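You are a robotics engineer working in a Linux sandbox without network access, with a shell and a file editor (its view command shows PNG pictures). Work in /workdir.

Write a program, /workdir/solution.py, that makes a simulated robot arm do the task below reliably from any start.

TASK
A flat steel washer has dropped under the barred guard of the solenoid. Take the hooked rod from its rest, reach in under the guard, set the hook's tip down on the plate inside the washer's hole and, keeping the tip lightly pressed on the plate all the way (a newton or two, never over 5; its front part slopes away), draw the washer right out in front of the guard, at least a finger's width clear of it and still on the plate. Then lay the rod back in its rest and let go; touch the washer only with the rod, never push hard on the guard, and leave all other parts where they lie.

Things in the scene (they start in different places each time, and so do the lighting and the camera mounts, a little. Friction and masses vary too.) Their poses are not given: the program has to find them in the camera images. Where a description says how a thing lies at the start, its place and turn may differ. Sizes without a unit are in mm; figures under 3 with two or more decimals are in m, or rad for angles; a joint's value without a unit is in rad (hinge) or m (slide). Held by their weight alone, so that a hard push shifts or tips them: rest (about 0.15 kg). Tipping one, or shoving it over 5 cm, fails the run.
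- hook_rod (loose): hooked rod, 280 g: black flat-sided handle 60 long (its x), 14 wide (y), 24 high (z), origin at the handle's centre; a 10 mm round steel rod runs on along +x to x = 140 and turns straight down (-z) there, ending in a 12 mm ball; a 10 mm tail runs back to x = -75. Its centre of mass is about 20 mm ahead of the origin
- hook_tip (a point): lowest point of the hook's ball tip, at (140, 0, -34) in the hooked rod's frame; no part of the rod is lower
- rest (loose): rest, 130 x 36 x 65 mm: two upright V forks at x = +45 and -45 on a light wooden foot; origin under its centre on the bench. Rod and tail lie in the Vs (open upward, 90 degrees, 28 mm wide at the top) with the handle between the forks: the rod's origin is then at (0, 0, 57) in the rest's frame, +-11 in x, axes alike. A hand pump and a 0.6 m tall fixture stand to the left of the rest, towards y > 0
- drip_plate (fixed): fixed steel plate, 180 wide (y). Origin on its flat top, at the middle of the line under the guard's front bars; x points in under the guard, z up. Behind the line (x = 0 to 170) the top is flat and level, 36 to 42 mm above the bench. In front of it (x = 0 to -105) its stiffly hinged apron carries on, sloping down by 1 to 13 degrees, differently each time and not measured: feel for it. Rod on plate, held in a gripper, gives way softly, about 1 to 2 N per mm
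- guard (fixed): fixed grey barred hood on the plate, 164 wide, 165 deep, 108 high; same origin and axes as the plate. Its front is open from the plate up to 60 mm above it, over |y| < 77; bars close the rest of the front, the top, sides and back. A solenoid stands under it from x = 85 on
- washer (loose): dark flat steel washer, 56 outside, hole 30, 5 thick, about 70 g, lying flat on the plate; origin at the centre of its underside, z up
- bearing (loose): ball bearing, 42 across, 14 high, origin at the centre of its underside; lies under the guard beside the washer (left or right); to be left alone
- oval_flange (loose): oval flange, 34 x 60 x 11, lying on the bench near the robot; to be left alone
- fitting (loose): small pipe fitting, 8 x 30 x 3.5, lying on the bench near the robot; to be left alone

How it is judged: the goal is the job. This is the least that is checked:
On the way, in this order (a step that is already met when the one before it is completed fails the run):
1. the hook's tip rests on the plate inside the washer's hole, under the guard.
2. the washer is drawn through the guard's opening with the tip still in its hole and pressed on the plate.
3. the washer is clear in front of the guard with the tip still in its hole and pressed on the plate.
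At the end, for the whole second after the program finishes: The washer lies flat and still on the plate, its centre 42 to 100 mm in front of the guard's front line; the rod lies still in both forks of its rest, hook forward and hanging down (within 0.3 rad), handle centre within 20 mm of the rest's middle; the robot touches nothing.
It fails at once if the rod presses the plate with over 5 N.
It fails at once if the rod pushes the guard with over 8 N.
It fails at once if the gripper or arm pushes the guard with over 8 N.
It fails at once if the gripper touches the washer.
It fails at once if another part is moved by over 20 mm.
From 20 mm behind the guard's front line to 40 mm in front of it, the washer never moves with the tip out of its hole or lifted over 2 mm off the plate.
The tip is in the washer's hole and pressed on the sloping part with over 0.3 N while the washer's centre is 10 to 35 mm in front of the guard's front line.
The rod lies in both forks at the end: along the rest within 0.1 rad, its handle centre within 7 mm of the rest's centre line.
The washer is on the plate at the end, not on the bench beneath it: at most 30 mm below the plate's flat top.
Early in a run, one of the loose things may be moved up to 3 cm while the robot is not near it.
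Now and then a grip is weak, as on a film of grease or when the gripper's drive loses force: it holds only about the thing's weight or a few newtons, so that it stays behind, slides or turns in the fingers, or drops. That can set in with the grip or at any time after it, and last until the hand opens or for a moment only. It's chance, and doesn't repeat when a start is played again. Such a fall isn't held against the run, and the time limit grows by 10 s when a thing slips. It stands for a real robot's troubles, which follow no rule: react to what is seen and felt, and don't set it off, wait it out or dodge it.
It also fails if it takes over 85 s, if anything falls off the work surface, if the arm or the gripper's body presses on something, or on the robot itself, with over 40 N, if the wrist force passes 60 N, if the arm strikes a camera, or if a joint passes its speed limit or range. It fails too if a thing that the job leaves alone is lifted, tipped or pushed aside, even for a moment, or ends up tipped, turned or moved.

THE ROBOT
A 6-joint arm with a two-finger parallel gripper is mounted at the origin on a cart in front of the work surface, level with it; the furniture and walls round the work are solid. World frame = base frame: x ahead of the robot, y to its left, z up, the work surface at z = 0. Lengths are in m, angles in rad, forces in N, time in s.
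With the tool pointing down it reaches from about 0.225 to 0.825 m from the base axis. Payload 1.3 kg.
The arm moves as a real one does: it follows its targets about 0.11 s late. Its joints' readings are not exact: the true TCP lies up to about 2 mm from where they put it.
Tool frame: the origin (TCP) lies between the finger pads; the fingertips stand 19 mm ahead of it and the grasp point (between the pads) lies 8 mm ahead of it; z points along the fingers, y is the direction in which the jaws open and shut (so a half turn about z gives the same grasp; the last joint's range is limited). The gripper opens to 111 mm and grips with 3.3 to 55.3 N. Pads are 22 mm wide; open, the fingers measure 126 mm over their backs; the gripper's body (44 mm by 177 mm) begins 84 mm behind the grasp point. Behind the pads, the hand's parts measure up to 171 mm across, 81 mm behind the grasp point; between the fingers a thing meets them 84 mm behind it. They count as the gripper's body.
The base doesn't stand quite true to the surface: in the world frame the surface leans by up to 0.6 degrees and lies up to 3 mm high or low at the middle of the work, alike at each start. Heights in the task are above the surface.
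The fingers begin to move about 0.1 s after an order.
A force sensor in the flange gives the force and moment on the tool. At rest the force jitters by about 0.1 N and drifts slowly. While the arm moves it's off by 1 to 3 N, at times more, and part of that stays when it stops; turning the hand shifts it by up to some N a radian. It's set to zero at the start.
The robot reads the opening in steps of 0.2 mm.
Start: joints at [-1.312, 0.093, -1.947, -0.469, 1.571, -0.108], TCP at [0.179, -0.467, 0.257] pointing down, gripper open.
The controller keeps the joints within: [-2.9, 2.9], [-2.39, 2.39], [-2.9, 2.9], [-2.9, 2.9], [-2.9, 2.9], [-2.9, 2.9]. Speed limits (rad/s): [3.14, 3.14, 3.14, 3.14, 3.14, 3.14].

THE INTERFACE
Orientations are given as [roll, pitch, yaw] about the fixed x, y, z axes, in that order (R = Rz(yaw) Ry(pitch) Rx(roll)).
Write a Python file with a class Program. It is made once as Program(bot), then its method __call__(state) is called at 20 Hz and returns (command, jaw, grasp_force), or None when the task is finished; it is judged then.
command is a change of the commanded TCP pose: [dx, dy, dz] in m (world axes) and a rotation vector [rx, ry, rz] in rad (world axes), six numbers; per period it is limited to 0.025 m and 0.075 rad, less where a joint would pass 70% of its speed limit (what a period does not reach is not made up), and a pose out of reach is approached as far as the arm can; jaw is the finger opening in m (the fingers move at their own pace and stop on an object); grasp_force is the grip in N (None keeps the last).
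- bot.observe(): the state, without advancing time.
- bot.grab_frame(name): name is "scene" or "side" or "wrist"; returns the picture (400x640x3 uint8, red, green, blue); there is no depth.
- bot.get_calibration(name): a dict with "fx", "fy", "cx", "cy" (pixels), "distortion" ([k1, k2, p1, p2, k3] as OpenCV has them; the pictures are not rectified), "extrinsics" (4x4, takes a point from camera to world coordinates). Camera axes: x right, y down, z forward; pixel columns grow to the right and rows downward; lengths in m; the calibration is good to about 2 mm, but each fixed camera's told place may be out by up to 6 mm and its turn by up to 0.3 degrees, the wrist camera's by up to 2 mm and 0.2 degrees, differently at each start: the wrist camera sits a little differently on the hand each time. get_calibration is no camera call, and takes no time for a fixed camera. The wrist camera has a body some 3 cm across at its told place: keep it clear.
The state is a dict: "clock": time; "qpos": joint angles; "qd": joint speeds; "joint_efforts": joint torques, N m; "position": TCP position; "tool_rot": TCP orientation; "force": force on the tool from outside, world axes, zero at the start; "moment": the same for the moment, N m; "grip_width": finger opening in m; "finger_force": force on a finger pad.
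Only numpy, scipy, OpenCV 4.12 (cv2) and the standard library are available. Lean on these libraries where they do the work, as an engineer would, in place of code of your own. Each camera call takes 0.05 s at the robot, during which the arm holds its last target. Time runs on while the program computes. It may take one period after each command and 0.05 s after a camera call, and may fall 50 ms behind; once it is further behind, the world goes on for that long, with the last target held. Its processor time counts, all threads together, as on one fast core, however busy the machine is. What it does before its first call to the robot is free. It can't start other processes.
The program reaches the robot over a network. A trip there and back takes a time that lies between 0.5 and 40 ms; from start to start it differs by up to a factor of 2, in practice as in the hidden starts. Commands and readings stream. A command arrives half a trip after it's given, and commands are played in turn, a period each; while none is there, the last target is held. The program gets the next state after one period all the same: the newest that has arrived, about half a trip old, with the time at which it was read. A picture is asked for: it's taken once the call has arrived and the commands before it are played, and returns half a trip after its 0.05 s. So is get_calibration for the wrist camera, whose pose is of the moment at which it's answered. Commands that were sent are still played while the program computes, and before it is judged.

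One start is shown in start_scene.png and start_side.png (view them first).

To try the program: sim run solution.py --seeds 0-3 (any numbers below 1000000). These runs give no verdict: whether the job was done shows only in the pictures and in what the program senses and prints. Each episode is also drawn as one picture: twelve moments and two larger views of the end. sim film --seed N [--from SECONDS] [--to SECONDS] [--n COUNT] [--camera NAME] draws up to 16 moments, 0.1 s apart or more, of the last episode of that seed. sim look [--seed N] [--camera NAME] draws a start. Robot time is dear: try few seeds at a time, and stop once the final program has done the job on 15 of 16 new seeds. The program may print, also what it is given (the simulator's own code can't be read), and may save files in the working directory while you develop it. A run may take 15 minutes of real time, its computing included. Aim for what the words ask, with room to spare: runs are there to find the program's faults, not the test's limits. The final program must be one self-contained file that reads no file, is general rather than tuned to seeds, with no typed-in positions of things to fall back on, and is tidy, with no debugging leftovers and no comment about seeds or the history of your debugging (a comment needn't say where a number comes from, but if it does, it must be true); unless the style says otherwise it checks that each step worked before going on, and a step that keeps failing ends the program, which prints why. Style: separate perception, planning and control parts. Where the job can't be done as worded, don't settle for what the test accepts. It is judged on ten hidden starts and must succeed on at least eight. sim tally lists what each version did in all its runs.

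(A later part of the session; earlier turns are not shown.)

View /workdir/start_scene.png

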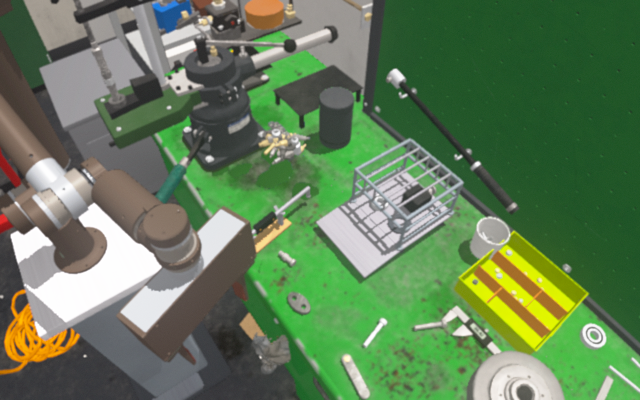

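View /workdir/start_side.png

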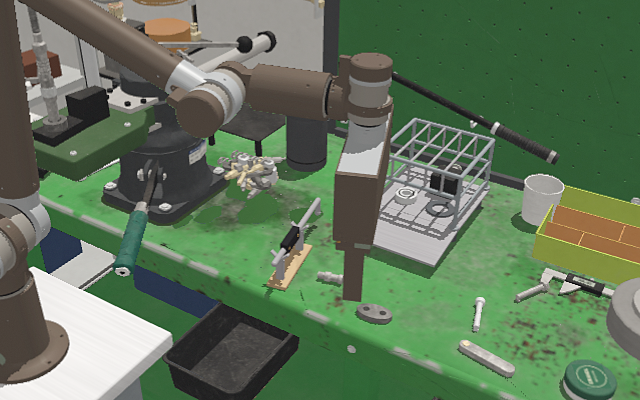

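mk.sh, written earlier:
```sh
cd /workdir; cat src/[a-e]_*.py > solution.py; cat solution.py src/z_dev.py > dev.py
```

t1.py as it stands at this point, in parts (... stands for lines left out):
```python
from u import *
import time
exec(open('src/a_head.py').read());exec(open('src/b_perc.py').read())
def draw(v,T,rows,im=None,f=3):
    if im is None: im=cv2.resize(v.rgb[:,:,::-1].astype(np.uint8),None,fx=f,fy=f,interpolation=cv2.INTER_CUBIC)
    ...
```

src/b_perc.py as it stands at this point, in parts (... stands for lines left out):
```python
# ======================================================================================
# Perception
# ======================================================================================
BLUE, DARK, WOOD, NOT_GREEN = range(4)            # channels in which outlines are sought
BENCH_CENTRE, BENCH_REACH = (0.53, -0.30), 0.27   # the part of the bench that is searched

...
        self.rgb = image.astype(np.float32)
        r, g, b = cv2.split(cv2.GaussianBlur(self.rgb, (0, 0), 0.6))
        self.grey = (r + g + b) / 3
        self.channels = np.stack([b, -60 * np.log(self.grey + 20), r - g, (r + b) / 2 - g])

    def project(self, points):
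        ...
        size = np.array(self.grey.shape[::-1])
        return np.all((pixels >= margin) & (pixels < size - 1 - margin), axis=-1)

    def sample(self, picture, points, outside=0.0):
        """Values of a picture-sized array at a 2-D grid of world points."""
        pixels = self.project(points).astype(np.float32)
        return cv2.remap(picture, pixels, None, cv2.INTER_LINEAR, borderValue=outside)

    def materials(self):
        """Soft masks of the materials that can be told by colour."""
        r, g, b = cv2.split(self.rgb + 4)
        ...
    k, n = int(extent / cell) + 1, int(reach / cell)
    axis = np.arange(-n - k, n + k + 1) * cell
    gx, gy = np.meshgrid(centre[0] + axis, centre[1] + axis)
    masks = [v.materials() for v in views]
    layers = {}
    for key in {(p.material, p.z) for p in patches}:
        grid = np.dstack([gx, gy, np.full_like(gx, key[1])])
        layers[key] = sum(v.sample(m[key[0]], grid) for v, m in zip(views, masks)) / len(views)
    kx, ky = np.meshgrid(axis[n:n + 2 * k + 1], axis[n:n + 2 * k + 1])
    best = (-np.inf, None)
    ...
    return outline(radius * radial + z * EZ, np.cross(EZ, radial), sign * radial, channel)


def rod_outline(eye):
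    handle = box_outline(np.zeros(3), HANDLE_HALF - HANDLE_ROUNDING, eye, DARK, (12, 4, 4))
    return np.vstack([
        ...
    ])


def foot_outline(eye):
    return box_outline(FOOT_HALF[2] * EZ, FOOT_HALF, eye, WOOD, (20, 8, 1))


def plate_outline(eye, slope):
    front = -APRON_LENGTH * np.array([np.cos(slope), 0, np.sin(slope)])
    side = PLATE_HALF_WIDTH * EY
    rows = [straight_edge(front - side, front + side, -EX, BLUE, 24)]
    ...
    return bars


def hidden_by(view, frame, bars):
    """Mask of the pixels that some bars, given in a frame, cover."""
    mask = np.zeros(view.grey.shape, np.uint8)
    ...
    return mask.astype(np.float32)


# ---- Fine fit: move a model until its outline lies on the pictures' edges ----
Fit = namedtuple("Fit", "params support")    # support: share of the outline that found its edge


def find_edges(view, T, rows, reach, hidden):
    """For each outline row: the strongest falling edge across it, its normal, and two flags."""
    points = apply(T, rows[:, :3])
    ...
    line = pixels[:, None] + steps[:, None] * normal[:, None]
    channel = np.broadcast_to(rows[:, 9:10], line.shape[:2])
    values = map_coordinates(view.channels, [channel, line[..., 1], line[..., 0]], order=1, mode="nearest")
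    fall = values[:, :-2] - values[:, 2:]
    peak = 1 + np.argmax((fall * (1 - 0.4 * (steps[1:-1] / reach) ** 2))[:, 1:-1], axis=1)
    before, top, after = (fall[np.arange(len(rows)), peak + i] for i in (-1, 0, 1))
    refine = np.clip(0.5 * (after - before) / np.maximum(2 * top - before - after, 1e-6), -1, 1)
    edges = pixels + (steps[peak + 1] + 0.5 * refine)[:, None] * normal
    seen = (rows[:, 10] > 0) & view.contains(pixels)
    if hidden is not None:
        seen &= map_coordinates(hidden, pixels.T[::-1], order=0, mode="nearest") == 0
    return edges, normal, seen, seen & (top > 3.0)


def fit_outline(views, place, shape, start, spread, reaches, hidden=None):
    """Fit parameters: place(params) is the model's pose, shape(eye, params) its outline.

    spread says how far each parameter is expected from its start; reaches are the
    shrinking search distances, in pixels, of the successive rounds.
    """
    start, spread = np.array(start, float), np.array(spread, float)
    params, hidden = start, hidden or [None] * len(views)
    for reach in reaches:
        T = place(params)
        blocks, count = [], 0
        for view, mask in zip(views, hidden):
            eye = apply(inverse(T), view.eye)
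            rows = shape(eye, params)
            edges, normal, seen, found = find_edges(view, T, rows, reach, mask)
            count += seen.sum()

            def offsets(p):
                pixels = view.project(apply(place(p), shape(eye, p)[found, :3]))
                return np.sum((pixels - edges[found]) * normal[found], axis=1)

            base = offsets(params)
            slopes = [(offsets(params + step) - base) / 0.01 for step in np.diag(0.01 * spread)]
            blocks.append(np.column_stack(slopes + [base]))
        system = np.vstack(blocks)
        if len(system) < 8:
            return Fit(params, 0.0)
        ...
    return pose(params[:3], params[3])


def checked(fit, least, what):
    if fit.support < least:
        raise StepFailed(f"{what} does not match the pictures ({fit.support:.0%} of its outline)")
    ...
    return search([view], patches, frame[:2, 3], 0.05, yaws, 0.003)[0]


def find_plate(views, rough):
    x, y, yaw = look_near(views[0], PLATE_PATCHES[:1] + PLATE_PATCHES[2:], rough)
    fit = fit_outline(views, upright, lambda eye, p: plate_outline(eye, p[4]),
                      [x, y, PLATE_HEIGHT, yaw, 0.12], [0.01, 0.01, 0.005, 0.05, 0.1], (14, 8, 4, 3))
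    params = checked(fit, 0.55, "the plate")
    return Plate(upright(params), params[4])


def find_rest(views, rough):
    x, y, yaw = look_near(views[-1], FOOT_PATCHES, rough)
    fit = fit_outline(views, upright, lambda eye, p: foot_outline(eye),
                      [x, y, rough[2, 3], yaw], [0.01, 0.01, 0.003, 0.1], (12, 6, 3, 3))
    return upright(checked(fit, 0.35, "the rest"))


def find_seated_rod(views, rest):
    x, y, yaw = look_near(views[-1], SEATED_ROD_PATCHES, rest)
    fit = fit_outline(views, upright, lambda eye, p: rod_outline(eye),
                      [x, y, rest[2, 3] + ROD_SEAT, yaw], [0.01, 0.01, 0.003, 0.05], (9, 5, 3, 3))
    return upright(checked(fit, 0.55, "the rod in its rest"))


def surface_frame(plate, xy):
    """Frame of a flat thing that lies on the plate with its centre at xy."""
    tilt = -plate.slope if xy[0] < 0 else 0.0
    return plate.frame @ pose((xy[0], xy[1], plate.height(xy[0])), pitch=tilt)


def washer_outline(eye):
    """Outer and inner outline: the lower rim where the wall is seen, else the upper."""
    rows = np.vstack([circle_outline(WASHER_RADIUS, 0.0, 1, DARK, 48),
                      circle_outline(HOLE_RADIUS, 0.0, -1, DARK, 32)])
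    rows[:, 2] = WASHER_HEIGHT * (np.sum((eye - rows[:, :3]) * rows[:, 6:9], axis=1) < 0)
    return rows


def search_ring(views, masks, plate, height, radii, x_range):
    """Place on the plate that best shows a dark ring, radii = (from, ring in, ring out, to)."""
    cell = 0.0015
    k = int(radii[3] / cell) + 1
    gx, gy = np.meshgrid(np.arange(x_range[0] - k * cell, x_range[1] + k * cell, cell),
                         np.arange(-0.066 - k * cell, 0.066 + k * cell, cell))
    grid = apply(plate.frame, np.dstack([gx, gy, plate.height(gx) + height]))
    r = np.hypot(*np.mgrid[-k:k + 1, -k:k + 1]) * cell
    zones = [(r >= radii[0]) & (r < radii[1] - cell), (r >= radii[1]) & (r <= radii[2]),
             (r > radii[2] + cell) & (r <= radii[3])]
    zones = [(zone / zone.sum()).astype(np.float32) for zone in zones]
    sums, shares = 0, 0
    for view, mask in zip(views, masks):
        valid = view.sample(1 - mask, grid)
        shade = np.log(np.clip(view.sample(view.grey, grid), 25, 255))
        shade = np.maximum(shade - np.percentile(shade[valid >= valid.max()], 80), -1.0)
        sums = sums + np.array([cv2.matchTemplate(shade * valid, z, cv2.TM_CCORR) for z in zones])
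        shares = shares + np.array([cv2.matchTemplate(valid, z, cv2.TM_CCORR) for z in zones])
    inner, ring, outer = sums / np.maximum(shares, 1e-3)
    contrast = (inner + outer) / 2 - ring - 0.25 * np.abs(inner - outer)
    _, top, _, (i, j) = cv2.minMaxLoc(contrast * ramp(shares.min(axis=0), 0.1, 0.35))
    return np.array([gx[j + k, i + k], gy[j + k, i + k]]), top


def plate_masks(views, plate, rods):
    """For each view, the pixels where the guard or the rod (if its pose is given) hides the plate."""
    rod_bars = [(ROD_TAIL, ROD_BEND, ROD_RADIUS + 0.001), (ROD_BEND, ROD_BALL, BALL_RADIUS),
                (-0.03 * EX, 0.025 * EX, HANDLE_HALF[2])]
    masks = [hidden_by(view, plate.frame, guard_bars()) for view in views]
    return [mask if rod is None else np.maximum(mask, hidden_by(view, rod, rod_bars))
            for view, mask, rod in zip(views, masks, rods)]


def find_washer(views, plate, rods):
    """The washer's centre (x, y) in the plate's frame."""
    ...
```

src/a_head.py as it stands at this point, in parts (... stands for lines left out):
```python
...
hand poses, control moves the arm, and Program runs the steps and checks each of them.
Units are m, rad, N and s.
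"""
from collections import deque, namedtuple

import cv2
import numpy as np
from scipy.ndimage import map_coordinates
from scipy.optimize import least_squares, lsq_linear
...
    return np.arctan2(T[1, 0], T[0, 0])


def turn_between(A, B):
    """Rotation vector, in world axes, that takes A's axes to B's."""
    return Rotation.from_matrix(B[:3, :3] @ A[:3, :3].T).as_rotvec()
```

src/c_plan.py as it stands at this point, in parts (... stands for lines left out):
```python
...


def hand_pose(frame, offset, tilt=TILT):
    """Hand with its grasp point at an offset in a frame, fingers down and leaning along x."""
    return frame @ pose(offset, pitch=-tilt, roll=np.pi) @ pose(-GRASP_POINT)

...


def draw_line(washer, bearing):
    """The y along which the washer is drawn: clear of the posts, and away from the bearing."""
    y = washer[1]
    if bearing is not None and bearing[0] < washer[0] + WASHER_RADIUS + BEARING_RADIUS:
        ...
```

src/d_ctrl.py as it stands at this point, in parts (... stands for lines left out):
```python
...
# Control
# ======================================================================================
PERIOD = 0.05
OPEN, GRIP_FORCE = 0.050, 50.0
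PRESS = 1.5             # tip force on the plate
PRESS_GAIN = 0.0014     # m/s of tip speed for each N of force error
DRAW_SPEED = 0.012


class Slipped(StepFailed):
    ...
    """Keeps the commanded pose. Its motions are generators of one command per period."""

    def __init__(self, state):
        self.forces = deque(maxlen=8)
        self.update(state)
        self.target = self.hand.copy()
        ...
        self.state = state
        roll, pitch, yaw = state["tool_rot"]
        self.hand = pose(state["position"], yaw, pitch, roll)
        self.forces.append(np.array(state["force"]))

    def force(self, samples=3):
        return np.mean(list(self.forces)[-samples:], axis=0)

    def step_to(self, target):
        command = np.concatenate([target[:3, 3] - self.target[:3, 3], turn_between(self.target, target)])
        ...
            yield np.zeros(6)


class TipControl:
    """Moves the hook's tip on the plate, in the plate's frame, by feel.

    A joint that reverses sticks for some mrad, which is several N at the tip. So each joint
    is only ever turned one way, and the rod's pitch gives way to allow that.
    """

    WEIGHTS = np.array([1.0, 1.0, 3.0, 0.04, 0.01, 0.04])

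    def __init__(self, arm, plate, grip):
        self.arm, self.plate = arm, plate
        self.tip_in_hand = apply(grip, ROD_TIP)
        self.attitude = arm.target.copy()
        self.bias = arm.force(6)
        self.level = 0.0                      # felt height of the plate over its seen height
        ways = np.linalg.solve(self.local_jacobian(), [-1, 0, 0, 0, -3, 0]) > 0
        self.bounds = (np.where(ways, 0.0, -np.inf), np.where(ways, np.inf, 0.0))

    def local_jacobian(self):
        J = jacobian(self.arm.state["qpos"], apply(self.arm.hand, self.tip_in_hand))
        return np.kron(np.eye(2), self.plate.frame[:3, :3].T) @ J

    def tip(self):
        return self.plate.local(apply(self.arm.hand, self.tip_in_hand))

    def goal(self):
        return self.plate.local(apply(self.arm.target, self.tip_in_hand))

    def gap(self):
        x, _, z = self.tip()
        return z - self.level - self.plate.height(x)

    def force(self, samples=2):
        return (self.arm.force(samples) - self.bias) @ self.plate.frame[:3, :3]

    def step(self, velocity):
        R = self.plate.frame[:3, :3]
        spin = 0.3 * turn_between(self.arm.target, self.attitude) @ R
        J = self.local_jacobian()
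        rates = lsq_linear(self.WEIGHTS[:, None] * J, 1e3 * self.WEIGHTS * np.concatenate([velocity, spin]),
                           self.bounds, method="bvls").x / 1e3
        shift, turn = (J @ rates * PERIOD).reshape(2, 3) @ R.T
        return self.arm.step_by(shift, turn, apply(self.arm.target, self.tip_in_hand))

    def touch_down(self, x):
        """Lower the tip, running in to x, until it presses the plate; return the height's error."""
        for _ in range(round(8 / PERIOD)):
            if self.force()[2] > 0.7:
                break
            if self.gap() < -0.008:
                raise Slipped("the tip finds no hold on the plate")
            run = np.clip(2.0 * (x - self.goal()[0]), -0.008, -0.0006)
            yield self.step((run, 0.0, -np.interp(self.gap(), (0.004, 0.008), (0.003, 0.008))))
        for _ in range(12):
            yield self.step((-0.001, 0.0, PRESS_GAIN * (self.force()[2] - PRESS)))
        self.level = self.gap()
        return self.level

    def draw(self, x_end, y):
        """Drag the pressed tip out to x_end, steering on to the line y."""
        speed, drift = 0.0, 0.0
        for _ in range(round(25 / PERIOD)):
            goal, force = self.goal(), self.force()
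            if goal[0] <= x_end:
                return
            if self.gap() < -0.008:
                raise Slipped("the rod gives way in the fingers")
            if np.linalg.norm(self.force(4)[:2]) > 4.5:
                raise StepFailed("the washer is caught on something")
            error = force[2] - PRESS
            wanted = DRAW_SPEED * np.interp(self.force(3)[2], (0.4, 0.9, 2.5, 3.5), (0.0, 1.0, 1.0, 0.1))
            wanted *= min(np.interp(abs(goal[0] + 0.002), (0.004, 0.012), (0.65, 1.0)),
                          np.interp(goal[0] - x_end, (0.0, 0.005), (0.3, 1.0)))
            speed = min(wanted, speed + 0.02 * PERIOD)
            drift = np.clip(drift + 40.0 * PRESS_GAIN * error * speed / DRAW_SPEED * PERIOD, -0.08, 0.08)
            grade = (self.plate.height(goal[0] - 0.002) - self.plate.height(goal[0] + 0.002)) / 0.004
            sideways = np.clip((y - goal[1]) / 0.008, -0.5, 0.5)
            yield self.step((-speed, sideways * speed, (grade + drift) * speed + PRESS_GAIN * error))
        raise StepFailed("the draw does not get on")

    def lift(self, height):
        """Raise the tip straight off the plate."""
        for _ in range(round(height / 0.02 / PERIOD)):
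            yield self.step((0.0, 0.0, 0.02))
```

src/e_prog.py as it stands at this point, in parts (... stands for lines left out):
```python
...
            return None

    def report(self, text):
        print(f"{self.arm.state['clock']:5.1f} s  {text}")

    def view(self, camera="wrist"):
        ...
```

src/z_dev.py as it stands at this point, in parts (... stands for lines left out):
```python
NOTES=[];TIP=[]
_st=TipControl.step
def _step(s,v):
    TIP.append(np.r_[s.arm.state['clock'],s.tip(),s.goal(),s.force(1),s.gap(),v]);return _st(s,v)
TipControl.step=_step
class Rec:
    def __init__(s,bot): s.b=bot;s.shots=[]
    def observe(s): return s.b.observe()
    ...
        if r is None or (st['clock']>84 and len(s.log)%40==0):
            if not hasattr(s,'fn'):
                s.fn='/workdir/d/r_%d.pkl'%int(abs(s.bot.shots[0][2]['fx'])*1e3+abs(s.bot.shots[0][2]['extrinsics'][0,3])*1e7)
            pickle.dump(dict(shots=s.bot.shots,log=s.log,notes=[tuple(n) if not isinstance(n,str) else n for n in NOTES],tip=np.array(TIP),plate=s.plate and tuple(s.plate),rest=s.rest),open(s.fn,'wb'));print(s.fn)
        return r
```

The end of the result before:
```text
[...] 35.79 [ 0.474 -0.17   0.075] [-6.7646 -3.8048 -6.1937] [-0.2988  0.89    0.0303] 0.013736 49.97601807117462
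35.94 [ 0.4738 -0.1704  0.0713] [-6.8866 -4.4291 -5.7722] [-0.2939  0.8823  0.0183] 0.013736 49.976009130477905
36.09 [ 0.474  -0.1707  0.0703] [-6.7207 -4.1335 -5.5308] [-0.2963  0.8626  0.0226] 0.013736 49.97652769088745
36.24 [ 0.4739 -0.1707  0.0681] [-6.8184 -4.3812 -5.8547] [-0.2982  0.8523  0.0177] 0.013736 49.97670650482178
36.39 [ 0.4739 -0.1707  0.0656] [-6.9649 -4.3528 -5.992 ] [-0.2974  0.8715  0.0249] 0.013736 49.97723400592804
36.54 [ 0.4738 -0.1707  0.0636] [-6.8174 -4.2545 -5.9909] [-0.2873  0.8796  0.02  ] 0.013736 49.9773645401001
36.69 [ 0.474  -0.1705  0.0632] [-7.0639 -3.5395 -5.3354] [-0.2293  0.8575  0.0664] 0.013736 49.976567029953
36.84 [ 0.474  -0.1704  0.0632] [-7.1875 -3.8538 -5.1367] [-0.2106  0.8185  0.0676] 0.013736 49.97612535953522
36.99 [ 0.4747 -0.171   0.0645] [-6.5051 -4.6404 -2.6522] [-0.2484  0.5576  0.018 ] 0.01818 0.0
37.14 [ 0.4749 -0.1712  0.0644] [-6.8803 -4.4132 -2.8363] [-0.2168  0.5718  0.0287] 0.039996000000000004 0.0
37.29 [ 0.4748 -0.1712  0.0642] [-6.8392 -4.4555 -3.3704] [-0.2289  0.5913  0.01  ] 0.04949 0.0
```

```bash
cd /workdir; python3 - <<'E'
b=open('src/b_perc.py').read()
def rep(o,n,c=1):
    global b
    assert o in b,o
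    b=b.replace(o,n)
rep("BLUE, DARK, WOOD, NOT_GREEN = range(4)            # channels in which outlines are sought",
"""# Channels in which outlines are sought. Each falls from the inside of an outline to its
# outside, except STEEL, which may be lighter or darker than what lies behind it.
BLUE, DARK, WOOD, NOT_GREEN, STEEL = range(5)""")
rep("(r + b) / 2 - g])","(r + b) / 2 - g, b])\n        self.hidden = np.zeros_like(self.grey)")
rep('''    def materials(self):''','''    def without(self, frame, bars):
        """This view, with the pixels covered by some bars (from, to, radius) marked as hidden."""
        view = copy(self)
        view.hidden = self.hidden.copy()
        for a, b, radius in bars:
            points = apply(frame, np.linspace(a, b, 6))
            widths = 2 * (radius + 0.001) * self.focal[0] / np.linalg.norm(points - self.eye, axis=1)
            pixels = self.project(points).round().astype(int)
            for p, q, width in zip(pixels, pixels[1:], widths):
                cv2.line(view.hidden, tuple(p), tuple(q), 1.0, int(width + 1.5))
        return view

    @cached_property
    def materials(self):''')
rep("    masks = [v.materials() for v in views]\n","")
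rep("sum(v.sample(m[key[0]], grid) for v, m in zip(views, masks))","sum(v.sample(v.materials[key[0]], grid) for v in views)")
rep("def sample(self, picture, points, outside=0.0):","def sample(self, picture, points):")
rep(", borderValue=outside","")
i=b.index("def hidden_by");j=b.index("# ---- Fine fit")
b=b[:i]+'''def finger_bars(opening):
    """Bars, in the tool frame, that cover the fingers."""
    bars = []
    for s in (1, -1):
        y = s * (opening / 2 + 0.004)
        bars += [((x, y, 0.016), (x, y, -0.050), 0.007) for x in (-0.007, 0.007)]
        bars.append(((0, y + s * 0.008, -0.015), (0, y + s * 0.020, -0.075), 0.013))
    return bars


ROD_BARS = [(ROD_TAIL, ROD_BEND, ROD_RADIUS + 0.001), (ROD_BEND, ROD_BALL, BALL_RADIUS),
            (-0.025 * EX, 0.025 * EX, HANDLE_HALF[2])]


'''+b[j:]
rep("def find_edges(view, T, rows, reach, hidden):","def find_edges(view, T, rows, reach):")
rep("    fall = values[:, :-2] - values[:, 2:]\n","    fall = values[:, :-2] - values[:, 2:]\n    fall = np.where(rows[:, 9:10] == STEEL, np.abs(fall), fall)\n")
rep("""    if hidden is not None:
        seen &= map_coordinates(hidden,""","""    seen &= map_coordinates(view.hidden,""")
rep("reaches, hidden=None):","reaches):")
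rep("    params, hidden = start, hidden or [None] * len(views)\n","    params = start\n")
rep("for view, mask in zip(views, hidden):","for view in views:")
rep("rows, reach, mask)","rows, reach)")
# one outline evaluation per round unless the shape has parameters of its own
rep('''            def offsets(p):
                pixels = view.project(apply(place(p), shape(eye, p)[found, :3]))
                return np.sum((pixels - edges[found]) * normal[found], axis=1)

            base = offsets(params)
            slopes = [(offsets(params + step) - base) / 0.01 for step in np.diag(0.01 * spread)]
            blocks.append(np.column_stack(slopes + [base]))
''','''            points = [apply(P, (shape(eye, p) if reshaped else rows)[found, :3])
                      for P, p in zip(poses, trials)]
            offsets = np.sum((view.project(points) - edges[found]) * normal[found], axis=2)
            blocks.append(np.vstack([(offsets[1:] - offsets[0]) / 0.01, offsets[0]]).T)
''')
rep("            count += seen.sum()\n\n","            count += seen.sum()\n")
rep("""        T = place(params)
        blocks, count = [], 0""","""        trials = np.vstack([params, params + np.diag(0.01 * spread)])
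        poses = [place(p) for p in trials]
        T, blocks, count = poses[0], [], 0""")
rep("spread, reaches):","spread, reaches, reshaped=False):")
rep("""of the successive rounds.
""","""of the successive rounds. reshaped says that
    the outline itself depends on the parameters.
""")
i=b.index("def rod_outline");j=b.index("def foot_outline")
b=b[:i]+'''def handle_outline(eye, params=None):
    return box_outline(np.zeros(3), HANDLE_HALF - HANDLE_ROUNDING, eye, DARK, (12, 4, 4))


def rod_outline(eye, params=None):
    hook = np.vstack([bar_outline(ROD_BEND - 0.006 * EZ, ROD_BALL + 0.004 * EZ, ROD_RADIUS, eye, STEEL, 6),
                      cap_outline(ROD_BALL, BALL_RADIUS, -EZ, eye, STEEL, 9)])
    sight = unit(eye[1:] - hook[:, 1:3])
    along = np.maximum(-np.sum(hook[:, 1:3] * sight, axis=1, keepdims=True), 0)
    hook[:, 10] = np.linalg.norm(hook[:, 1:3] + along * sight, axis=1) > ROD_RADIUS + 0.001
    return np.vstack([
        handle_outline(eye),
        hook,
        bar_outline((0.056, 0, 0), ROD_BEND - 0.006 * EX, ROD_RADIUS, eye, STEEL, 16),
        bar_outline(ROD_TAIL, (-0.058, 0, 0), ROD_RADIUS, eye, STEEL, 4),
        cap_outline(ROD_BEND, ROD_RADIUS, unit(EX + 0.3 * EZ), eye, STEEL),
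        cap_outline(ROD_TAIL, ROD_RADIUS, -EX, eye, STEEL),
    ])


'''+b[j:]
rep("def foot_outline(eye):","def foot_outline(eye, params=None):")
rep("def plate_outline(eye, slope):\n","def plate_outline(eye, params):\n    slope = params[4]\n")
rep("def washer_outline(eye):","def washer_outline(eye, params=None):")
rep('''def checked(''','''def free(params):
    return pose(params[:3], *params[3:])


def checked(''')
i=b.index("def find_plate");j=b.index("def surface_frame")
b=b[:i]+'''def find_plate(views, rough):
    x, y, yaw = look_near(views[0], PLATE_PATCHES, rough)
    fit = fit_outline(views, upright, plate_outline, [x, y, PLATE_HEIGHT, yaw, 0.12],
                      [0.01, 0.01, 0.005, 0.05, 0.1], (16, 12, 8, 4, 3), reshaped=True)
    params = checked(fit, 0.6, "the plate")
    return Plate(upright(params), params[4])


def find_rest(views, rough):
    """The rest's frame, by its wooden foot. One view cannot tell its height, which then stays."""
    x, y, yaw = look_near(views[0], FOOT_PATCHES, rough)
    spread = [0.01, 0.01, 0.003 if len(views) > 1 else 1e-4, 0.1]
    fit = fit_outline(views, upright, foot_outline, [x, y, rough[2, 3], yaw], spread, (12, 6, 3, 3))
    return upright(checked(fit, 0.35, "the rest"))


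def best_fit(fits, good_enough):
    best = Fit(None, -1.0)
    for fit in fits:
        best = max(best, fit, key=lambda f: f.support)
        if best.support >= good_enough:
            break
    return best


def find_seated_rod(views, rest):
    """The rod lying level in the rest, rolled by any angle."""
    x, y, yaw = look_near(views[-1], SEATED_ROD_PATCHES, rest)
    fits = (fit_outline(views, free, rod_outline, [x, y, rest[2, 3] + ROD_SEAT, yaw, 0.0, roll],
                        [0.01, 0.01, 0.003, 0.05, 1e-3, 0.2], (9, 5, 3, 3))
            for roll in (0.0, 0.5, -0.5, 1.0, -1.0, 1.5, -1.5))
    return free(checked(best_fit(fits, 0.85), 0.65, "the rod in its rest"))


def find_handle(views, centre, reach):
    """Rough position and heading (to half a turn) of the black handle, lying anyhow."""
    found = []
    for z in np.arange(0.010, 0.075, 0.015):
        patches = [Patch("black", 1.0, (-0.028, 0.028), (-0.008, 0.008), z),
                   Patch("black", -2.0, (-0.050, 0.050), (0.018, 0.030), z),
                   Patch("black", -2.0, (-0.050, 0.050), (-0.030, -0.018), z),
                   Patch("black", -0.5, (0.038, 0.050), (-0.012, 0.012), z),
                   Patch("black", -0.5, (-0.050, -0.038), (-0.012, 0.012), z)]
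        (x, y, yaw), score = search(views, patches, centre, reach, np.arange(-1.5, 1.6, 0.2), 0.004)
        found.append((score, x, y, z, yaw))
    score, x, y, z, yaw = max(found)
    if score < 0.25:
        raise StepFailed("the rod is not to be seen")
    return np.array([x, y, z]), yaw


def find_loose_rod(views, centre):
    """The rod lying anyhow near a place: its handle first, then which way the hook points."""
    position, yaw = find_handle(views, centre, 0.09)
    spread = [0.01, 0.01, 0.01, 0.1, 0.2, 0.3]

    def fits():
        for roll in (0.0, np.pi / 2, np.pi / 4, -np.pi / 4):
            handle = fit_outline(views, free, handle_outline, [*position, yaw, 0.0, roll], spread,
                                 (14, 9, 5, 3)).params
            for flip in (pose(), pose(roll=np.pi), pose(yaw=np.pi), pose(pitch=np.pi)):
                start = free(handle) @ flip
                angles = Rotation.from_matrix(start[:3, :3]).as_euler("xyz")[::-1]
                yield fit_outline(views, free, rod_outline, [*handle[:3], *angles], spread, (12, 7, 4, 3))

    return free(checked(best_fit(fits(), 0.85), 0.5, "the fallen rod"))


'''+b[j:]
rep("def search_ring(views, masks, plate,","def search_ring(views, plate,")
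rep("    for view, mask in zip(views, masks):\n        valid = view.sample(1 - mask, grid)","    for view in views:\n        valid = view.sample(1 - view.hidden, grid)")
b=b[:b.index("def plate_masks")]+'''def find_washer(views, plate):
    """The washer's centre (x, y) in the plate's frame."""
    views = [view.without(plate.frame, guard_bars()) for view in views]
    xy, contrast = search_ring(views, plate, 0.003, (0.0, HOLE_RADIUS, WASHER_RADIUS, 0.036), (-0.1, 0.085))
    if contrast < 0.2:
        raise StepFailed("the washer is not to be seen on the plate")
    fit = fit_outline(views, lambda p: surface_frame(plate, p), washer_outline, xy, [0.004, 0.004], (5, 3, 2))
    return checked(fit, 0.35, "the washer")


def find_bearing(views, plate):
    """The bearing's centre in the plate's frame, by its dark seal; None if it does not show."""
    views = [view.without(plate.frame, guard_bars()) for view in views]
    xy, contrast = search_ring(views, plate, BEARING_HEIGHT, (0.008, 0.0135, 0.016, 0.021), (0.0, 0.085))
    return xy if contrast > 0.35 else None


def find_held_rod(view, hand, grip):
    """The rod's pose in the hand, starting from the pose it last had there.

    Between flat pads it can only slide in their plane and turn about the jaws' axis.
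    """
    def in_hand(p):
        return pose(GRASP_POINT + p[:3], roll=p[3], pitch=p[4]) @ pose(-GRASP_POINT) @ grip

    fits = (fit_outline([view], lambda p: hand @ in_hand(p), rod_outline, [0, 0, 0, 0, turn],
                        [0.003, 0.001, 0.003, 0.01, 0.05], (8, 5, 3, 3))
            for turn in sorted(np.arange(-0.98, 0.7, 0.07), key=abs))
    return in_hand(checked(best_fit(fits, 0.8), 0.45, "the rod in the hand"))


'''
open('src/b_perc.py','w').write(b)
a=open('src/a_head.py').read()
a=a.replace("from collections import deque, namedtuple\n","from collections import deque, namedtuple\nfrom copy import copy\nfrom functools import cached_property\n")
a=a.replace('''def turn_between''','''def angles_of(T):
    """Roll, pitch and yaw."""
    return Rotation.from_matrix(T[:3, :3]).as_euler("xyz")


def turn_between''')
open('src/a_head.py','w').write(a)
b=open('src/b_perc.py').read()
rep('''                start = free(handle) @ flip
                angles = Rotation.from_matrix(start[:3, :3]).as_euler("xyz")[::-1]
''','''                angles = angles_of(free(handle) @ flip)[::-1]
''')
open('src/b_perc.py','w').write(b)
E
cat > src/c_plan.py <<'E'
# ======================================================================================
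# Planning
# ======================================================================================
TILT = 0.58             # the fingers lean forward, so that the wrist camera sees the hook
HOVER = 0.012           # the tip's height under the guard: over the washer, below the lintel
RUN_IN = 0.005          # the tip comes down into the hole from this far behind its centre
ENTRY_X = -0.025        # from here outwards the hook is free to rise
WASHER_GOAL_X = -0.064  # clear of the guard by about 30 mm, and still wholly on the apron
WASHER_OUT_X = -0.054   # clear of the guard by a finger's width
HOLE_PLAY = HOLE_RADIUS - BALL_RADIUS
CARRY_HEIGHT = 0.125    # of the rod's axis over the bench: the tip passes over forks and plate
LEAN = (-0.55, 0.90)    # how far the hand may roll at the rest; the pump is on the left (< 0)


def hand_pose(frame, offset, tilt=TILT):
    """Hand with its grasp point at an offset in a frame, fingers down and leaning along x."""
    return frame @ pose(offset, pitch=-tilt, roll=np.pi) @ pose(-GRASP_POINT)


def backed_off(hand, distance):
    """Hand pose drawn back from a grasp: upwards, in the plane of the pads."""
    across = hand[:3, 1]
    return shifted(hand, distance * unit(EZ - across * across[2]))


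def at_height(T, z):
    return shifted(T, (z - T[2, 3]) * EZ)


def plate_viewpoints(frame):
    return [hand_pose(frame, (-0.135, -0.045, 0.150)), hand_pose(frame, (-0.110, 0.040, 0.095))]


def rest_viewpoints(rest):
    return [hand_pose(rest, (-0.035, -0.050, 0.160)), hand_pose(rest, (-0.005, 0.0, 0.130))]


def floor_viewpoints(place):
    """Views of a rod that lies near a place, from both sides and from above."""
    frame = pose((place[0], place[1], 0.0))
    return [hand_pose(frame, (0.010, -0.060, 0.200), 0.40), hand_pose(frame, (-0.020, 0.050, 0.190), 0.50)]


def lies_in_forks(rod, rest):
    relative = inverse(rest) @ rod
    _, pitch, yaw = angles_of(relative)
    offset = np.abs(relative[:3, 3] - ROD_SEAT * EZ)
    return bool(np.all(offset < (0.015, 0.005, 0.006)) and abs(yaw) < 0.06 and abs(pitch) < 0.06)


def is_put_away(rod, rest):
    return lies_in_forks(rod, rest) and abs(angles_of(rod)[0]) < 0.18


def grasp_pose(rod, rest):
    """Grip the handle square to two of its faces, as near the balance point as there is room."""
    roll = angles_of(rod)[0]
    if lies_in_forks(rod, rest):
        room = FORK_INNER_X - apply(inverse(rest), rod[:3, 3])[0]
        offset = (min(ROD_BALANCE_X - 0.001, room - 0.019), 0.0, -0.001)
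        if LEAN[0] - 0.25 < roll < LEAN[1] + 0.25:
            lean = np.clip(roll, *LEAN) if abs(roll) > 0.1 else 0.0
            return hand_pose(rod @ pose(roll=lean - roll), offset, TILT if lean > -0.2 else 0.0)
    quarters = round(roll / (np.pi / 2))
    square = rod @ pose(roll=-quarters * np.pi / 2)
    if quarters == 0:
        return hand_pose(square, (ROD_BALANCE_X - 0.004, 0.0, 0.006))
    half_height = HANDLE_HALF[1 if quarters % 2 else 2]
    return hand_pose(square, (ROD_BALANCE_X - 0.004, 0.0, 0.014 - half_height), 0.0)


def grip_roll(grip):
    """How far the rod is rolled when the jaws are level and the fingers point down."""
    left = -grip[1, :3]
    return np.arctan2(-left[2], left[1])


def is_working_grip(grip):
    """Is the rod held hook down, with the hook where the wrist camera sees it?"""
    usual = inverse(hand_pose(pose(), (0, 0, 0)))
    return np.linalg.norm(turn_between(grip, usual)) < 0.15


def seat_pose(rest, grip):
    """The rod in the rest, as near hook down as the hand can lean."""
    roll = grip_roll(grip)
    behind = min(0.0, FORK_INNER_X - 0.022 - apply(inverse(grip), GRASP_POINT)[0])
    return rest @ pose((max(behind, -0.007), 0.0, ROD_SEAT), roll=roll + np.clip(-roll, *LEAN))


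def rod_at_tip(plate, x, y, height):
    """Level rod, pointing in under the guard, with its tip at a height over the plate."""
    return plate.frame @ pose(np.array([x, y, plate.height(x) + height]) - ROD_TIP)


def washer_viewpoint(plate, washer, bearing):
    """Rod pose from which the camera sees washer and bearing past the rod."""
    side = 1.0 if bearing is None or washer[0] < 0 else np.sign(washer[1] - bearing[1])
    return rod_at_tip(plate, min(washer[0], ENTRY_X), washer[1] + 0.035 * side, 0.075)


def is_under_guard(plate, rod):
    x, y, z = plate.local(apply(rod, ROD_BEND))
    return x > ENTRY_X + 0.005 and abs(y) < PLATE_HALF_WIDTH and z < FRAME_Z


def draw_line(washer, bearing):
    """The y along which the washer is drawn: clear of the posts, and away from the bearing."""
    y = washer[1]
    if bearing is not None and bearing[0] < washer[0] + 0.02:
        gap = abs(y - bearing[1]) - WASHER_RADIUS - BEARING_RADIUS
        y += np.sign(y - bearing[1]) * max(0.0, 0.007 - gap)
    limit = OPENING_HALF_WIDTH - WASHER_RADIUS - 0.008
    return np.clip(y, -limit, limit)


E
python3 - <<'E'
b=open('/workdir/src/d_ctrl.py').read()
def rep(o,n):
    global b
    assert o in b,o
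    b=b.replace(o,n)
rep("""PRESS_GAIN = 0.0014     # m/s of tip speed for each N of force error
DRAW_SPEED = 0.012
""","""PRESS_P, PRESS_I = 0.0008, 0.0010       # m, and m/s, of tip height for each N of force error
TIP_GIVE = 0.0003       # m for each N, between the joints' readings and the tip
SENSOR = np.array([0.0, 0.0, -0.18])    # the point of the tool that the moment refers to
DRAW_SPEED = 0.014
""")
rep("self.forces = deque(maxlen=8)","self.wrenches = deque(maxlen=8)")
rep("""        self.forces.append(np.array(state["force"]))

    def force(self, samples=3):
        return np.mean(list(self.forces)[-samples:], axis=0)
""","""        self.wrenches.append(np.array([state["force"], state["moment"]]))

    def wrench(self, samples):
        \"\"\"Mean force and moment of the last few readings.\"\"\"
        return np.mean(list(self.wrenches)[-samples:], axis=0)

    def touch_test(self, force, moment):
        \"\"\"A test for whether the force or the moment has since changed by more than so much.\"\"\"
        before = self.wrench(4)
        return lambda: np.any(np.linalg.norm(self.wrench(3) - before, axis=1) > (force, moment))
""")
i=b.index("class TipControl")
b=b[:i]+'''class TipControl:
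    """Moves the hook's tip on the plate by feel. Positions are in the plate's frame.

    The tip force is read from the moment, which motion disturbs far less than the force.
    A joint that reverses sticks for some mrad, which is several N at the tip; so each joint
    is only ever turned one way, and the rod's pitch gives way to allow that.
    """

    WEIGHTS = np.array([1.0, 1.0, 3.0, 0.04, 0.01, 0.04])
    DRAG = 0.2          # the usual friction of the tip, which adds to the moment

    def __init__(self, arm, plate, grip):
        self.arm, self.plate = arm, plate
        self.axes = plate.frame[:3, :3]
        self.tip_in_hand = apply(grip, ROD_TIP)
        self.attitude = arm.target.copy()
        self.bias = arm.wrench(6)
        reach = arm.hand[:3, :3] @ (self.tip_in_hand - SENSOR) @ self.axes
        self.lever = reach[0] - self.DRAG * reach[2]
        self.level = 0.0                      # felt height of the plate over its seen height
        self.felt = []                        # (x, height) of points felt on the apron
        self.last_error = 0.0
        forwards = np.linalg.solve(self.jacobian(), [-1, 0, 0, 0, -3, 0]) > 0
        self.bounds = (np.where(forwards, 0.0, -np.inf), np.where(forwards, np.inf, 0.0))

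    def jacobian(self):
        J = jacobian(self.arm.state["qpos"], apply(self.arm.hand, self.tip_in_hand))
        return np.kron(np.eye(2), self.axes.T) @ J

    def tip(self):
        return self.plate.local(apply(self.arm.hand, self.tip_in_hand))

    def goal(self):
        return self.plate.local(apply(self.arm.target, self.tip_in_hand))

    def gap(self):
        x, _, z = self.tip()
        return z - self.level - self.plate.height(x)

    def load(self, samples):
        return (self.arm.wrench(samples) - self.bias) @ self.axes

    def press(self, samples=1):
        return -self.load(samples)[1, 1] / self.lever

    def press_correction(self):
        """Upward speed of the tip that brings the force to its set value."""
        error = self.press(2) - PRESS
        change, self.last_error = error - self.last_error, error
        return PRESS_P * change / PERIOD + PRESS_I * error

    def felt_slope(self):
        """The apron's grade: as seen at first, then more and more as felt."""
        x, _, z = self.tip()
        if x < -0.003 and self.press() > 0.5:
            self.felt.append((x, z + TIP_GIVE * self.press()))
        dx, dz = (self.felt - np.mean(self.felt, axis=0)).T if self.felt else np.zeros((2, 1))
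        return np.clip((dx @ dz + 3e-5 * np.tan(self.plate.slope)) / (dx @ dx + 3e-5), 0.0, 0.26)

    def step(self, velocity):
        spin = 0.3 * turn_between(self.arm.target, self.attitude) @ self.axes
        J = self.jacobian()
        wanted = 1e3 * self.WEIGHTS * np.concatenate([velocity, spin])
        rates = lsq_linear(self.WEIGHTS[:, None] * J, wanted, self.bounds, method="bvls").x / 1e3
        shift, turn = (J @ rates * PERIOD).reshape(2, 3) @ self.axes.T
        return self.arm.step_by(shift, turn, apply(self.arm.target, self.tip_in_hand))

    def touch_down(self, x):
        """Lower the tip, running in to x, until it presses the plate; return the height's error."""
        while self.press(2) < 0.45:
            if self.plate.height(x) - self.goal()[2] > 0.009:
                raise Slipped("the tip finds no hold on the plate")
            run = np.clip(2.0 * (x - self.goal()[0]), -0.008, -0.0008)
            yield self.step((run, 0.0, -np.interp(self.gap(), (0.003, 0.007), (0.004, 0.009))))
        self.last_error = self.press(2) - PRESS
        for _ in range(round(2.5 / PERIOD)):
            if self.press(3) > 0.8 * PRESS:
                self.level = self.gap()
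                return self.level
            yield self.step((-0.001, 0.0, self.press_correction()))
        raise Slipped("the rod gives way in the fingers")

    def draw(self, x_end, y):
        """Drag the pressed tip out to x_end, steering on to the line y; halt while it is not pressed."""
        speed, firm_at = 0.0, self.gap()
        for _ in range(round(25 / PERIOD)):
            goal, press = self.goal(), self.press(2)
            if goal[0] <= x_end:
                return
            if press > 0.7:
                firm_at = self.gap()
            if self.gap() < max(firm_at - 0.003, -0.010):
                raise Slipped("the rod gives way in the fingers")
            if np.linalg.norm(self.load(5)[0, :2]) > 4.5:
                raise StepFailed("the washer is caught on something")
            wanted = DRAW_SPEED * np.interp(press, (0.5, 1.0, 2.4, 3.2), (0.0, 1.0, 1.0, 0.1))
            wanted *= min(np.interp(abs(goal[0] + 0.002), (0.004, 0.012), (0.6, 1.0)),
                          np.interp(goal[0] - x_end, (0.0, 0.005), (0.3, 1.0)))
            speed = min(wanted, speed + 0.02 * PERIOD)
            grade = self.felt_slope() * np.interp(goal[0], (-0.003, 0.002), (1.0, 0.0))
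            sideways = np.clip((y - goal[1]) / 0.008, -0.5, 0.5)
            yield self.step((-speed, sideways * speed, self.press_correction() - grade * speed))
        raise StepFailed("the draw does not get on")

    def lift(self, height):
        """Raise the tip straight off the plate."""
        for _ in range(round(height / 0.02 / PERIOD)):
            yield self.step((0.0, 0.0, 0.02))


'''
open('/workdir/src/d_ctrl.py','w').write(b)
E
cat > src/e_prog.py <<'E'
# ======================================================================================
# The job
# ======================================================================================
MAX_FAILURES = 6


class Program:
    def __init__(self, bot):
        self.bot = bot
        self.arm = Arm(bot.observe())
        self.plate = self.rest = self.washer = self.bearing = None
        self.grip = None                      # the rod's pose in the hand, while it is held
        self.grip_seen = None                 # the same, as the wrist camera first saw it
        self.grip_sound = False               # held fit for work, and has not slipped
        self.fallen_near = None               # where the rod was lost
        self.finished = False
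        self.steps = self.job()

    def __call__(self, state):
        self.arm.update(state)
        try:
            trouble = self.grip_trouble()
            command = self.steps.throw(trouble) if trouble else next(self.steps)
        except StopIteration:
            return None
        return command, self.arm.jaw, GRIP_FORCE

    def job(self):
        failures = 0
        while not self.finished:
            try:
                yield from self.next_step()
            except StepFailed as failure:
                failures += 1
                self.report(failure)
                if failures >= MAX_FAILURES:
                    self.report("giving up: the steps keep failing")
                    return
                if isinstance(failure, Slipped):
                    self.grip_sound = False
        self.report("done: the washer is out and the rod is in its rest")

    def next_step(self):
        if self.washer is None:
            return self.study_plate()
        if self.grip is None:
            return self.attend_to_rod()
        if self.grip_sound and not self.washer_is_out():
            return self.draw_washer()
        return self.lay_rod_down()

    # ---- Helpers ----
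    def report(self, text):
        print(f"{self.arm.state['clock']:5.1f} s  {text}")

    def washer_is_out(self):
        return self.washer[0] < WASHER_OUT_X

    def rod(self):
        return self.arm.hand @ self.grip

    def holding(self, rod):
        """The hand pose that gives the held rod a pose."""
        return rod @ inverse(self.grip)

    def picture(self, camera="wrist"):
        return View(self.bot.grab_frame(camera), self.bot.get_calibration(camera))

    def picture_from(self, *waypoints):
        yield from self.arm.move(*waypoints)
        yield from self.arm.settle()
        return self.picture()

    def past_hand(self, view):
        """A wrist view with the fingers, and what they hold, marked as hidden."""
        view = view.without(self.arm.hand, finger_bars(self.arm.state["grip_width"]))
        return view if self.grip is None else view.without(self.rod(), ROD_BARS)

    def pictures_from(self, viewpoints):
        views = []
        for viewpoint in viewpoints:
            views.append(self.past_hand((yield from self.picture_from(viewpoint))))
        return views

    def grip_trouble(self):
        """What the fingers feel to be wrong with the grip, if anything."""
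        if self.grip is None:
            return None
        if self.arm.state["grip_width"] < 0.008:
            self.lose_rod()
            return Slipped("the rod has left the fingers")
        if self.grip_sound and self.arm.state["finger_force"] < 0.3 * GRIP_FORCE:
            return Slipped("the fingers have lost their force")
        return None

    def lose_rod(self):
        self.fallen_near, self.grip = self.rod()[:3, 3], None

    def check_grip(self, view):
        """Has the rod stayed as it was in the fingers? If not, note how it sits now."""
        seen = find_held_rod(view, self.arm.hand, self.grip)
        before = self.grip if self.grip_seen is None else self.grip_seen
        moved = np.linalg.norm(apply(seen, ROD_TIP) - apply(before, ROD_TIP))
        if self.grip_seen is None:
            self.grip_seen = seen
        if moved > 0.005:
            self.grip = self.grip_seen = seen
            if self.grip_sound:
                raise Slipped(f"the hook has shifted by {1e3 * moved:.0f} mm in the fingers")

    # ---- Steps ----
    def study_plate(self):
        if self.rest is None:
            rough, self.rest = survey([self.picture("scene"), self.picture("side")])
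            self.plate = Plate(rough, 0.0)
        views = yield from self.pictures_from(plate_viewpoints(self.plate.frame))
        self.plate = find_plate(views, self.plate.frame)
        self.bearing = find_bearing(views, self.plate)
        self.washer = find_washer(views, self.plate)
        yield from self.arm.synchronise()

    def attend_to_rod(self):
        """With an empty hand: find the rod, and take it unless the job is done."""
        rod = yield from self.locate_rod()
        if self.washer_is_out() and is_put_away(rod, self.rest):
            self.finished = True
        else:
            yield from self.take_rod(rod)

    def locate_rod(self):
        arm = self.arm
        if arm.jaw < OPEN:
            yield from arm.set_jaw(OPEN)
        if arm.target[2, 3] < 0.115:
            clear = backed_off(arm.target, 0.035)
            yield from arm.move(clear, at_height(clear, max(clear[2, 3], 0.135)))
        arm.jaw = WIDE_OPEN
        near = self.fallen_near
        if near is not None and np.linalg.norm((near - self.rest[:3, 3])[:2]) > 0.04:
            views = yield from self.pictures_from(floor_viewpoints(near))
        else:
            views = yield from self.pictures_from(rest_viewpoints(self.rest))
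            near = self.rest[:3, 3]
        try:
            if near is self.fallen_near:
                return find_loose_rod(views, near)
            self.rest = find_rest(views, self.rest)
            try:
                return find_seated_rod(views, self.rest)
            except StepFailed:
                return find_loose_rod(views, near)
        except StepFailed:
            fixed = [self.picture("scene"), self.picture("side")]
            self.fallen_near, _ = find_handle(fixed, near, 0.18)
            raise

    def take_rod(self, rod):
        arm = self.arm
        self.fallen_near = rod[:3, 3]
        grasp = grasp_pose(rod, self.rest)
        arm.jaw = OPEN
        yield from arm.move(backed_off(grasp, 0.055), backed_off(grasp, 0.018))
        if (yield from arm.move(grasp, speed=0.04, until=arm.touch_test(8.0, 1.0))):
            raise StepFailed("the fingers meet something on their way to the handle")
        yield from arm.settle()
        yield from arm.set_jaw(0.0)
        width = arm.state["grip_width"]
        if not 0.011 < width < 0.028:
            raise StepFailed(f"the fingers closed to {1e3 * width:.0f} mm, which is not the handle")
        self.grip, self.grip_seen = inverse(arm.hand) @ squared(rod, grasp), None
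        self.grip_sound = is_working_grip(self.grip)
        if is_under_guard(self.plate, rod):
            yield from arm.move(shifted(arm.target, HOVER * EZ), speed=0.04)
        else:
            self.check_grip((yield from self.picture_from(at_height(arm.target, CARRY_HEIGHT))))

    def leave_guard(self):
        """If the hook is under the guard, bring it out at a height that clears washer and lintel."""
        arm, plate = self.arm, self.plate
        if not is_under_guard(plate, self.rod()):
            return
        yield from arm.settle()
        self.check_grip(self.picture())
        x, y, z = plate.local(apply(arm.target @ self.grip, ROD_BALL))
        raised = shifted(arm.target, (plate.height(x) + HOVER + BALL_RADIUS - z) * EZ)
        yield from arm.move(raised, speed=0.04)
        yield from arm.move(shifted(raised, (ENTRY_X - x) * plate.frame[:3, 0]), speed=0.07)

    def rise(self):
        yield from self.leave_guard()
        if self.arm.target[2, 3] < CARRY_HEIGHT - 0.01:
            yield from self.arm.move(at_height(self.arm.target, CARRY_HEIGHT))

    def look_at_washer(self):
        yield from self.rise()
        viewpoint = self.holding(washer_viewpoint(self.plate, self.washer, self.bearing))
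        view = yield from self.picture_from(viewpoint)
        self.washer = find_washer([self.past_hand(view)], self.plate)
        bearing = find_bearing([self.past_hand(view)], self.plate)
        self.bearing = self.bearing if bearing is None else bearing
        return view

    def draw_washer(self):
        arm, plate = self.arm, self.plate
        view = yield from self.look_at_washer()
        if self.washer_is_out():
            return
        self.check_grip(view)
        x, y = self.washer
        entry = min(x + RUN_IN, ENTRY_X)
        over_hole = rod_at_tip(plate, x + RUN_IN, y, HOVER)
        before_hole = shifted(over_hole, (entry - x - RUN_IN) * plate.frame[:3, 0])
        yield from arm.move(self.holding(before_hole), speed=0.12)
        if (yield from arm.move(self.holding(over_hole), speed=0.06, until=arm.touch_test(4.0, 0.4))):
            raise Slipped("the hook meets something on its way in")
        yield from arm.settle()
        yield from arm.wait(0.3)

        tip = TipControl(arm, plate, self.grip)
        try:
            level = yield from tip.touch_down(x - 0.002)
            if level > 0.0035:
                raise Slipped(f"the tip has come down {1e3 * level:.0f} mm above the plate")
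            yield from tip.draw(WASHER_GOAL_X - HOLE_PLAY, draw_line(self.washer, self.bearing))
        except StepFailed:
            if self.grip is not None:
                yield from tip.lift(HOVER)
            raise
        finally:
            self.washer = np.array([min(x, tip.tip()[0] + HOLE_PLAY), y])
        yield from tip.lift(HOVER)
        yield from self.look_at_washer()
        if not self.washer_is_out():
            raise StepFailed("the washer has not come out with the hook")

    def lay_rod_down(self):
        arm = self.arm
        yield from self.rise()
        beside = self.rest @ pose((-0.025, -0.055, CARRY_HEIGHT + 0.01), roll=grip_roll(self.grip))
        view = yield from self.picture_from(self.holding(beside))
        self.check_grip(view)
        self.rest = find_rest([self.past_hand(view)], self.rest)
        seat = self.holding(seat_pose(self.rest, self.grip))
        yield from arm.move(shifted(seat, 0.06 * EZ), shifted(seat, 0.014 * EZ), speed=0.13)
        yield from arm.wait(0.2)
        yield from arm.move(seat, speed=0.02, until=arm.touch_test(3.0, 0.25))
        yield from arm.settle()
        self.grip = self.fallen_near = None
        yield from arm.set_jaw(OPEN)
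E
python3 - <<'E'
p='/workdir/src/c_plan.py';b=open(p).read()
b=b.replace('''def grip_roll(''','''def squared(rod, hand):
    """The rod once the pads have turned its handle's nearest faces square to them."""
    misfit = grip_roll(inverse(hand) @ rod)
    return rod @ pose(roll=round(misfit / (np.pi / 2)) * np.pi / 2 - misfit)


def grip_roll(''')
open(p,'w').write(b)
p='/workdir/src/d_ctrl.py';b=open(p).read()
b=b.replace("OPEN, GRIP_FORCE = 0.050, 50.0","OPEN, WIDE_OPEN, GRIP_FORCE = 0.046, 0.110, 50.0")
open(p,'w').write(b)
p='/workdir/src/z_dev.py';b=open(p).read()
b=b.replace("s.force(1),s.gap(),v]","s.load(1)[0,0],s.press(),s.load(1)[0,2],s.gap(),v]")
b=b.replace("class Rec:","""def _wrap(name,fmt):
    f=globals()[name]
    def g(*a,**k):
        r=f(*a,**k);NOTES.append(name+' '+fmt(r,a));return r
    globals()[name]=g
_T=lambda r,a:'%s %s'%(r[:3,3],angles_of(r))
_wrap('find_plate',lambda r,a:_T(r.frame,a)+' slope %.3f'%r.slope)
for _n in('find_rest','find_seated_rod','find_loose_rod'):_wrap(_n,_T)
for _n in('find_washer','find_bearing','find_handle'):_wrap(_n,lambda r,a:str(r))
_wrap('find_held_rod',lambda r,a:'dtip %s dh %s'%tuple((apply(inverse(a[2])@r,[ROD_TIP,[0,0,0]])-[ROD_TIP,[0,0,0]])*1e3))
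class Rec:""")
b=b.replace("print(s.fn)","print(s.fn);s.summary()")
b+='''    def summary(s):
        T=np.array(TIP);print('plate',s.plate.frame[:3,3],'%.2f %.3f'%(heading(s.plate.frame),s.plate.slope),'rest',s.rest[:3,3],'%.2f'%heading(s.rest))
        print([n[5:] for n in NOTES if isinstance(n,str) and n.startswith(('find_washer','find_bear'))][:5])
        print('support',[n[2] for n in NOTES if n[0]=='fit'][:24])
        if len(T):
            k=(T[:,11]<-.003)&(np.abs(T[:,10])<.01)&(np.cumsum(T[:,8]>1.2)>0)
            if k.any():
                a=k&(T[:,1]<-.005);print('press %.2f..%.2f max %.2f  Fz mean %.2f'%(T[k,8].min(),T[k,8].max(),T[:,8].max(),T[k,9].mean()),'level %.1f'%(T[k,3][0]*1e3),'slope',np.polyfit(T[a,1],T[a,3],1)[0] if a.sum()>5 else None)
'''
open(p,'w').write(b)
E
sh mk.sh; time sim run dev.py --seeds 1-4
```

```text
seed 1: stopped at 78.20 s: the program stopped with an error, or used up its computing time (78.2 s, 1.13 s of it while the program computed)
  peaks (forces smoothed over 0.04 s; joint_speed as a share of its limit): {'wrist_N': 4.03, 'joint_speed': 0.23}
  printed:
    Traceback (most recent call last):
      File "/workdir/dev.py", line 1214, in __call__
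        pickle.dump(dict(shots=s.bot.shots,log=s.log,notes=[tuple(n) if not isinstance(n,str) else n for n in NOTES],tip=np.array(TIP),plate=s.plate and tuple(s.plate),rest=s.rest),open(s.fn,'wb'));print(s.fn);s.summary()
                                                            ~~~~~^^^
    TypeError: 'Slipped' object is not iterable
     12.1 s  the hook has shifted by 11 mm in the fingers
     25.5 s  the hook has shifted by 10 mm in the fingers
     38.7 s  the hook has shifted by 12 mm in the fingers
     51.9 s  the hook has shifted by 12 mm in the fingers
     65.0 s  the hook has shifted by 15 mm in the fingers
     78.0 s  the hook has shifted by 18 mm in the fingers
     78.0 s  giving up: the steps keep failing
seed 2: stopped at 55.05 s: the program stopped with an error, or used up its computing time (55.05 s, 0.81 s of it while the program computed)
  peaks (forces smoothed over 0.04 s; joint_speed as a share of its limit): {'wrist_N': 11.98, 'joint_speed': 0.38}
  printed:
    Traceback (most recent call last):
      File "/workdir/dev.py", line 1214, in __call__
        pickle.dump(dict(shots=s.bot.shots,log=s.log,notes=[tuple(n) if not isinstance(n,str) else n for n in NOTES],tip=np.array(TIP),plate=s.plate and tuple(s.plate),rest=s.rest),open(s.fn,'wb'));print(s.fn);s.summary()
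                                                            ~~~~~^^^
    TypeError: 'Slipped' object is not iterable
     33.4 s  the hook has shifted by 17 mm in the fingers
     47.3 s  the hook has shifted by 19 mm in the fingers
     54.9 s  done: the washer is out and the rod is in its rest
seed 3: stopped at 54.00 s: the program stopped with an error, or used up its computing time (54.0 s, 0.82 s of it while the program computed)
  peaks (forces smoothed over 0.04 s; joint_speed as a share of its limit): {'wrist_N': 7.79, 'joint_speed': 0.22}
  printed:
    Traceback (most recent call last):
      File "/workdir/dev.py", line 1214, in __call__
        pickle.dump(dict(shots=s.bot.shots,log=s.log,notes=[tuple(n) if not isinstance(n,str) else n for n in NOTES],tip=np.array(TIP),plate=s.plate and tuple(s.plate),rest=s.rest),open(s.fn,'wb'));print(s.fn);s.summary()
                                                            ~~~~~^^^
    TypeError: 'Slipped' object is not iterable
     12.3 s  the hook has shifted by 35 mm in the fingers
     13.9 s  the rest does not match the pictures (0% of its outline)
     15.0 s  the rest does not match the pictures (0% of its outline)
     53.9 s  done: the washer is out and the rod is in its rest
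seed 4: stopped at 36.68 s: the program stopped with an error, or used up its computing time (36.68 s, 0.65 s of it while the program computed)
  peaks (forces smoothed over 0.04 s; joint_speed as a share of its limit): {'wrist_N': 4.1, 'joint_speed': 0.33}
  printed:
    Traceback (most recent call last):
      File "/workdir/dev.py", line 1214, in __call__
        pickle.dump(dict(shots=s.bot.shots,log=s.log,notes=[tuple(n) if not isinstance(n,str) else n for n in NOTES],tip=np.array(TIP),plate=s.plate and tuple(s.plate),rest=s.rest),open(s.fn,'wb'));print(s.fn);s.summary()
                                                            ~~~~~^^^
    TypeError: 'Slipped' object is not iterable
     31.3 s  the hook has shifted by 39 mm in the fingers
     33.0 s  the rest does not match the pictures (0% of its outline)
     34.1 s  the rest does not match the pictures (0% of its outline)
     35.1 s  the rest does not match the pictures (0% of its outline)
     35.9 s  the rest does not match the pictures (0% of its outline)
     36.5 s  the rest does not match the pictures (0% of its outline)
     36.5 s  giving up: the steps keep failing
seed 1 drawn, picture: /workdir/pics/film_7_1.png
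seed 2 drawn, picture: /workdir/pics/film_7_2.png
seed 3 drawn, picture: /workdir/pics/film_7_3.png
seed 4 drawn, picture: /workdir/pics/film_7_4.png
4 run

real	1m51.573s
user	0m0.029s
sys	0m0.009s
```

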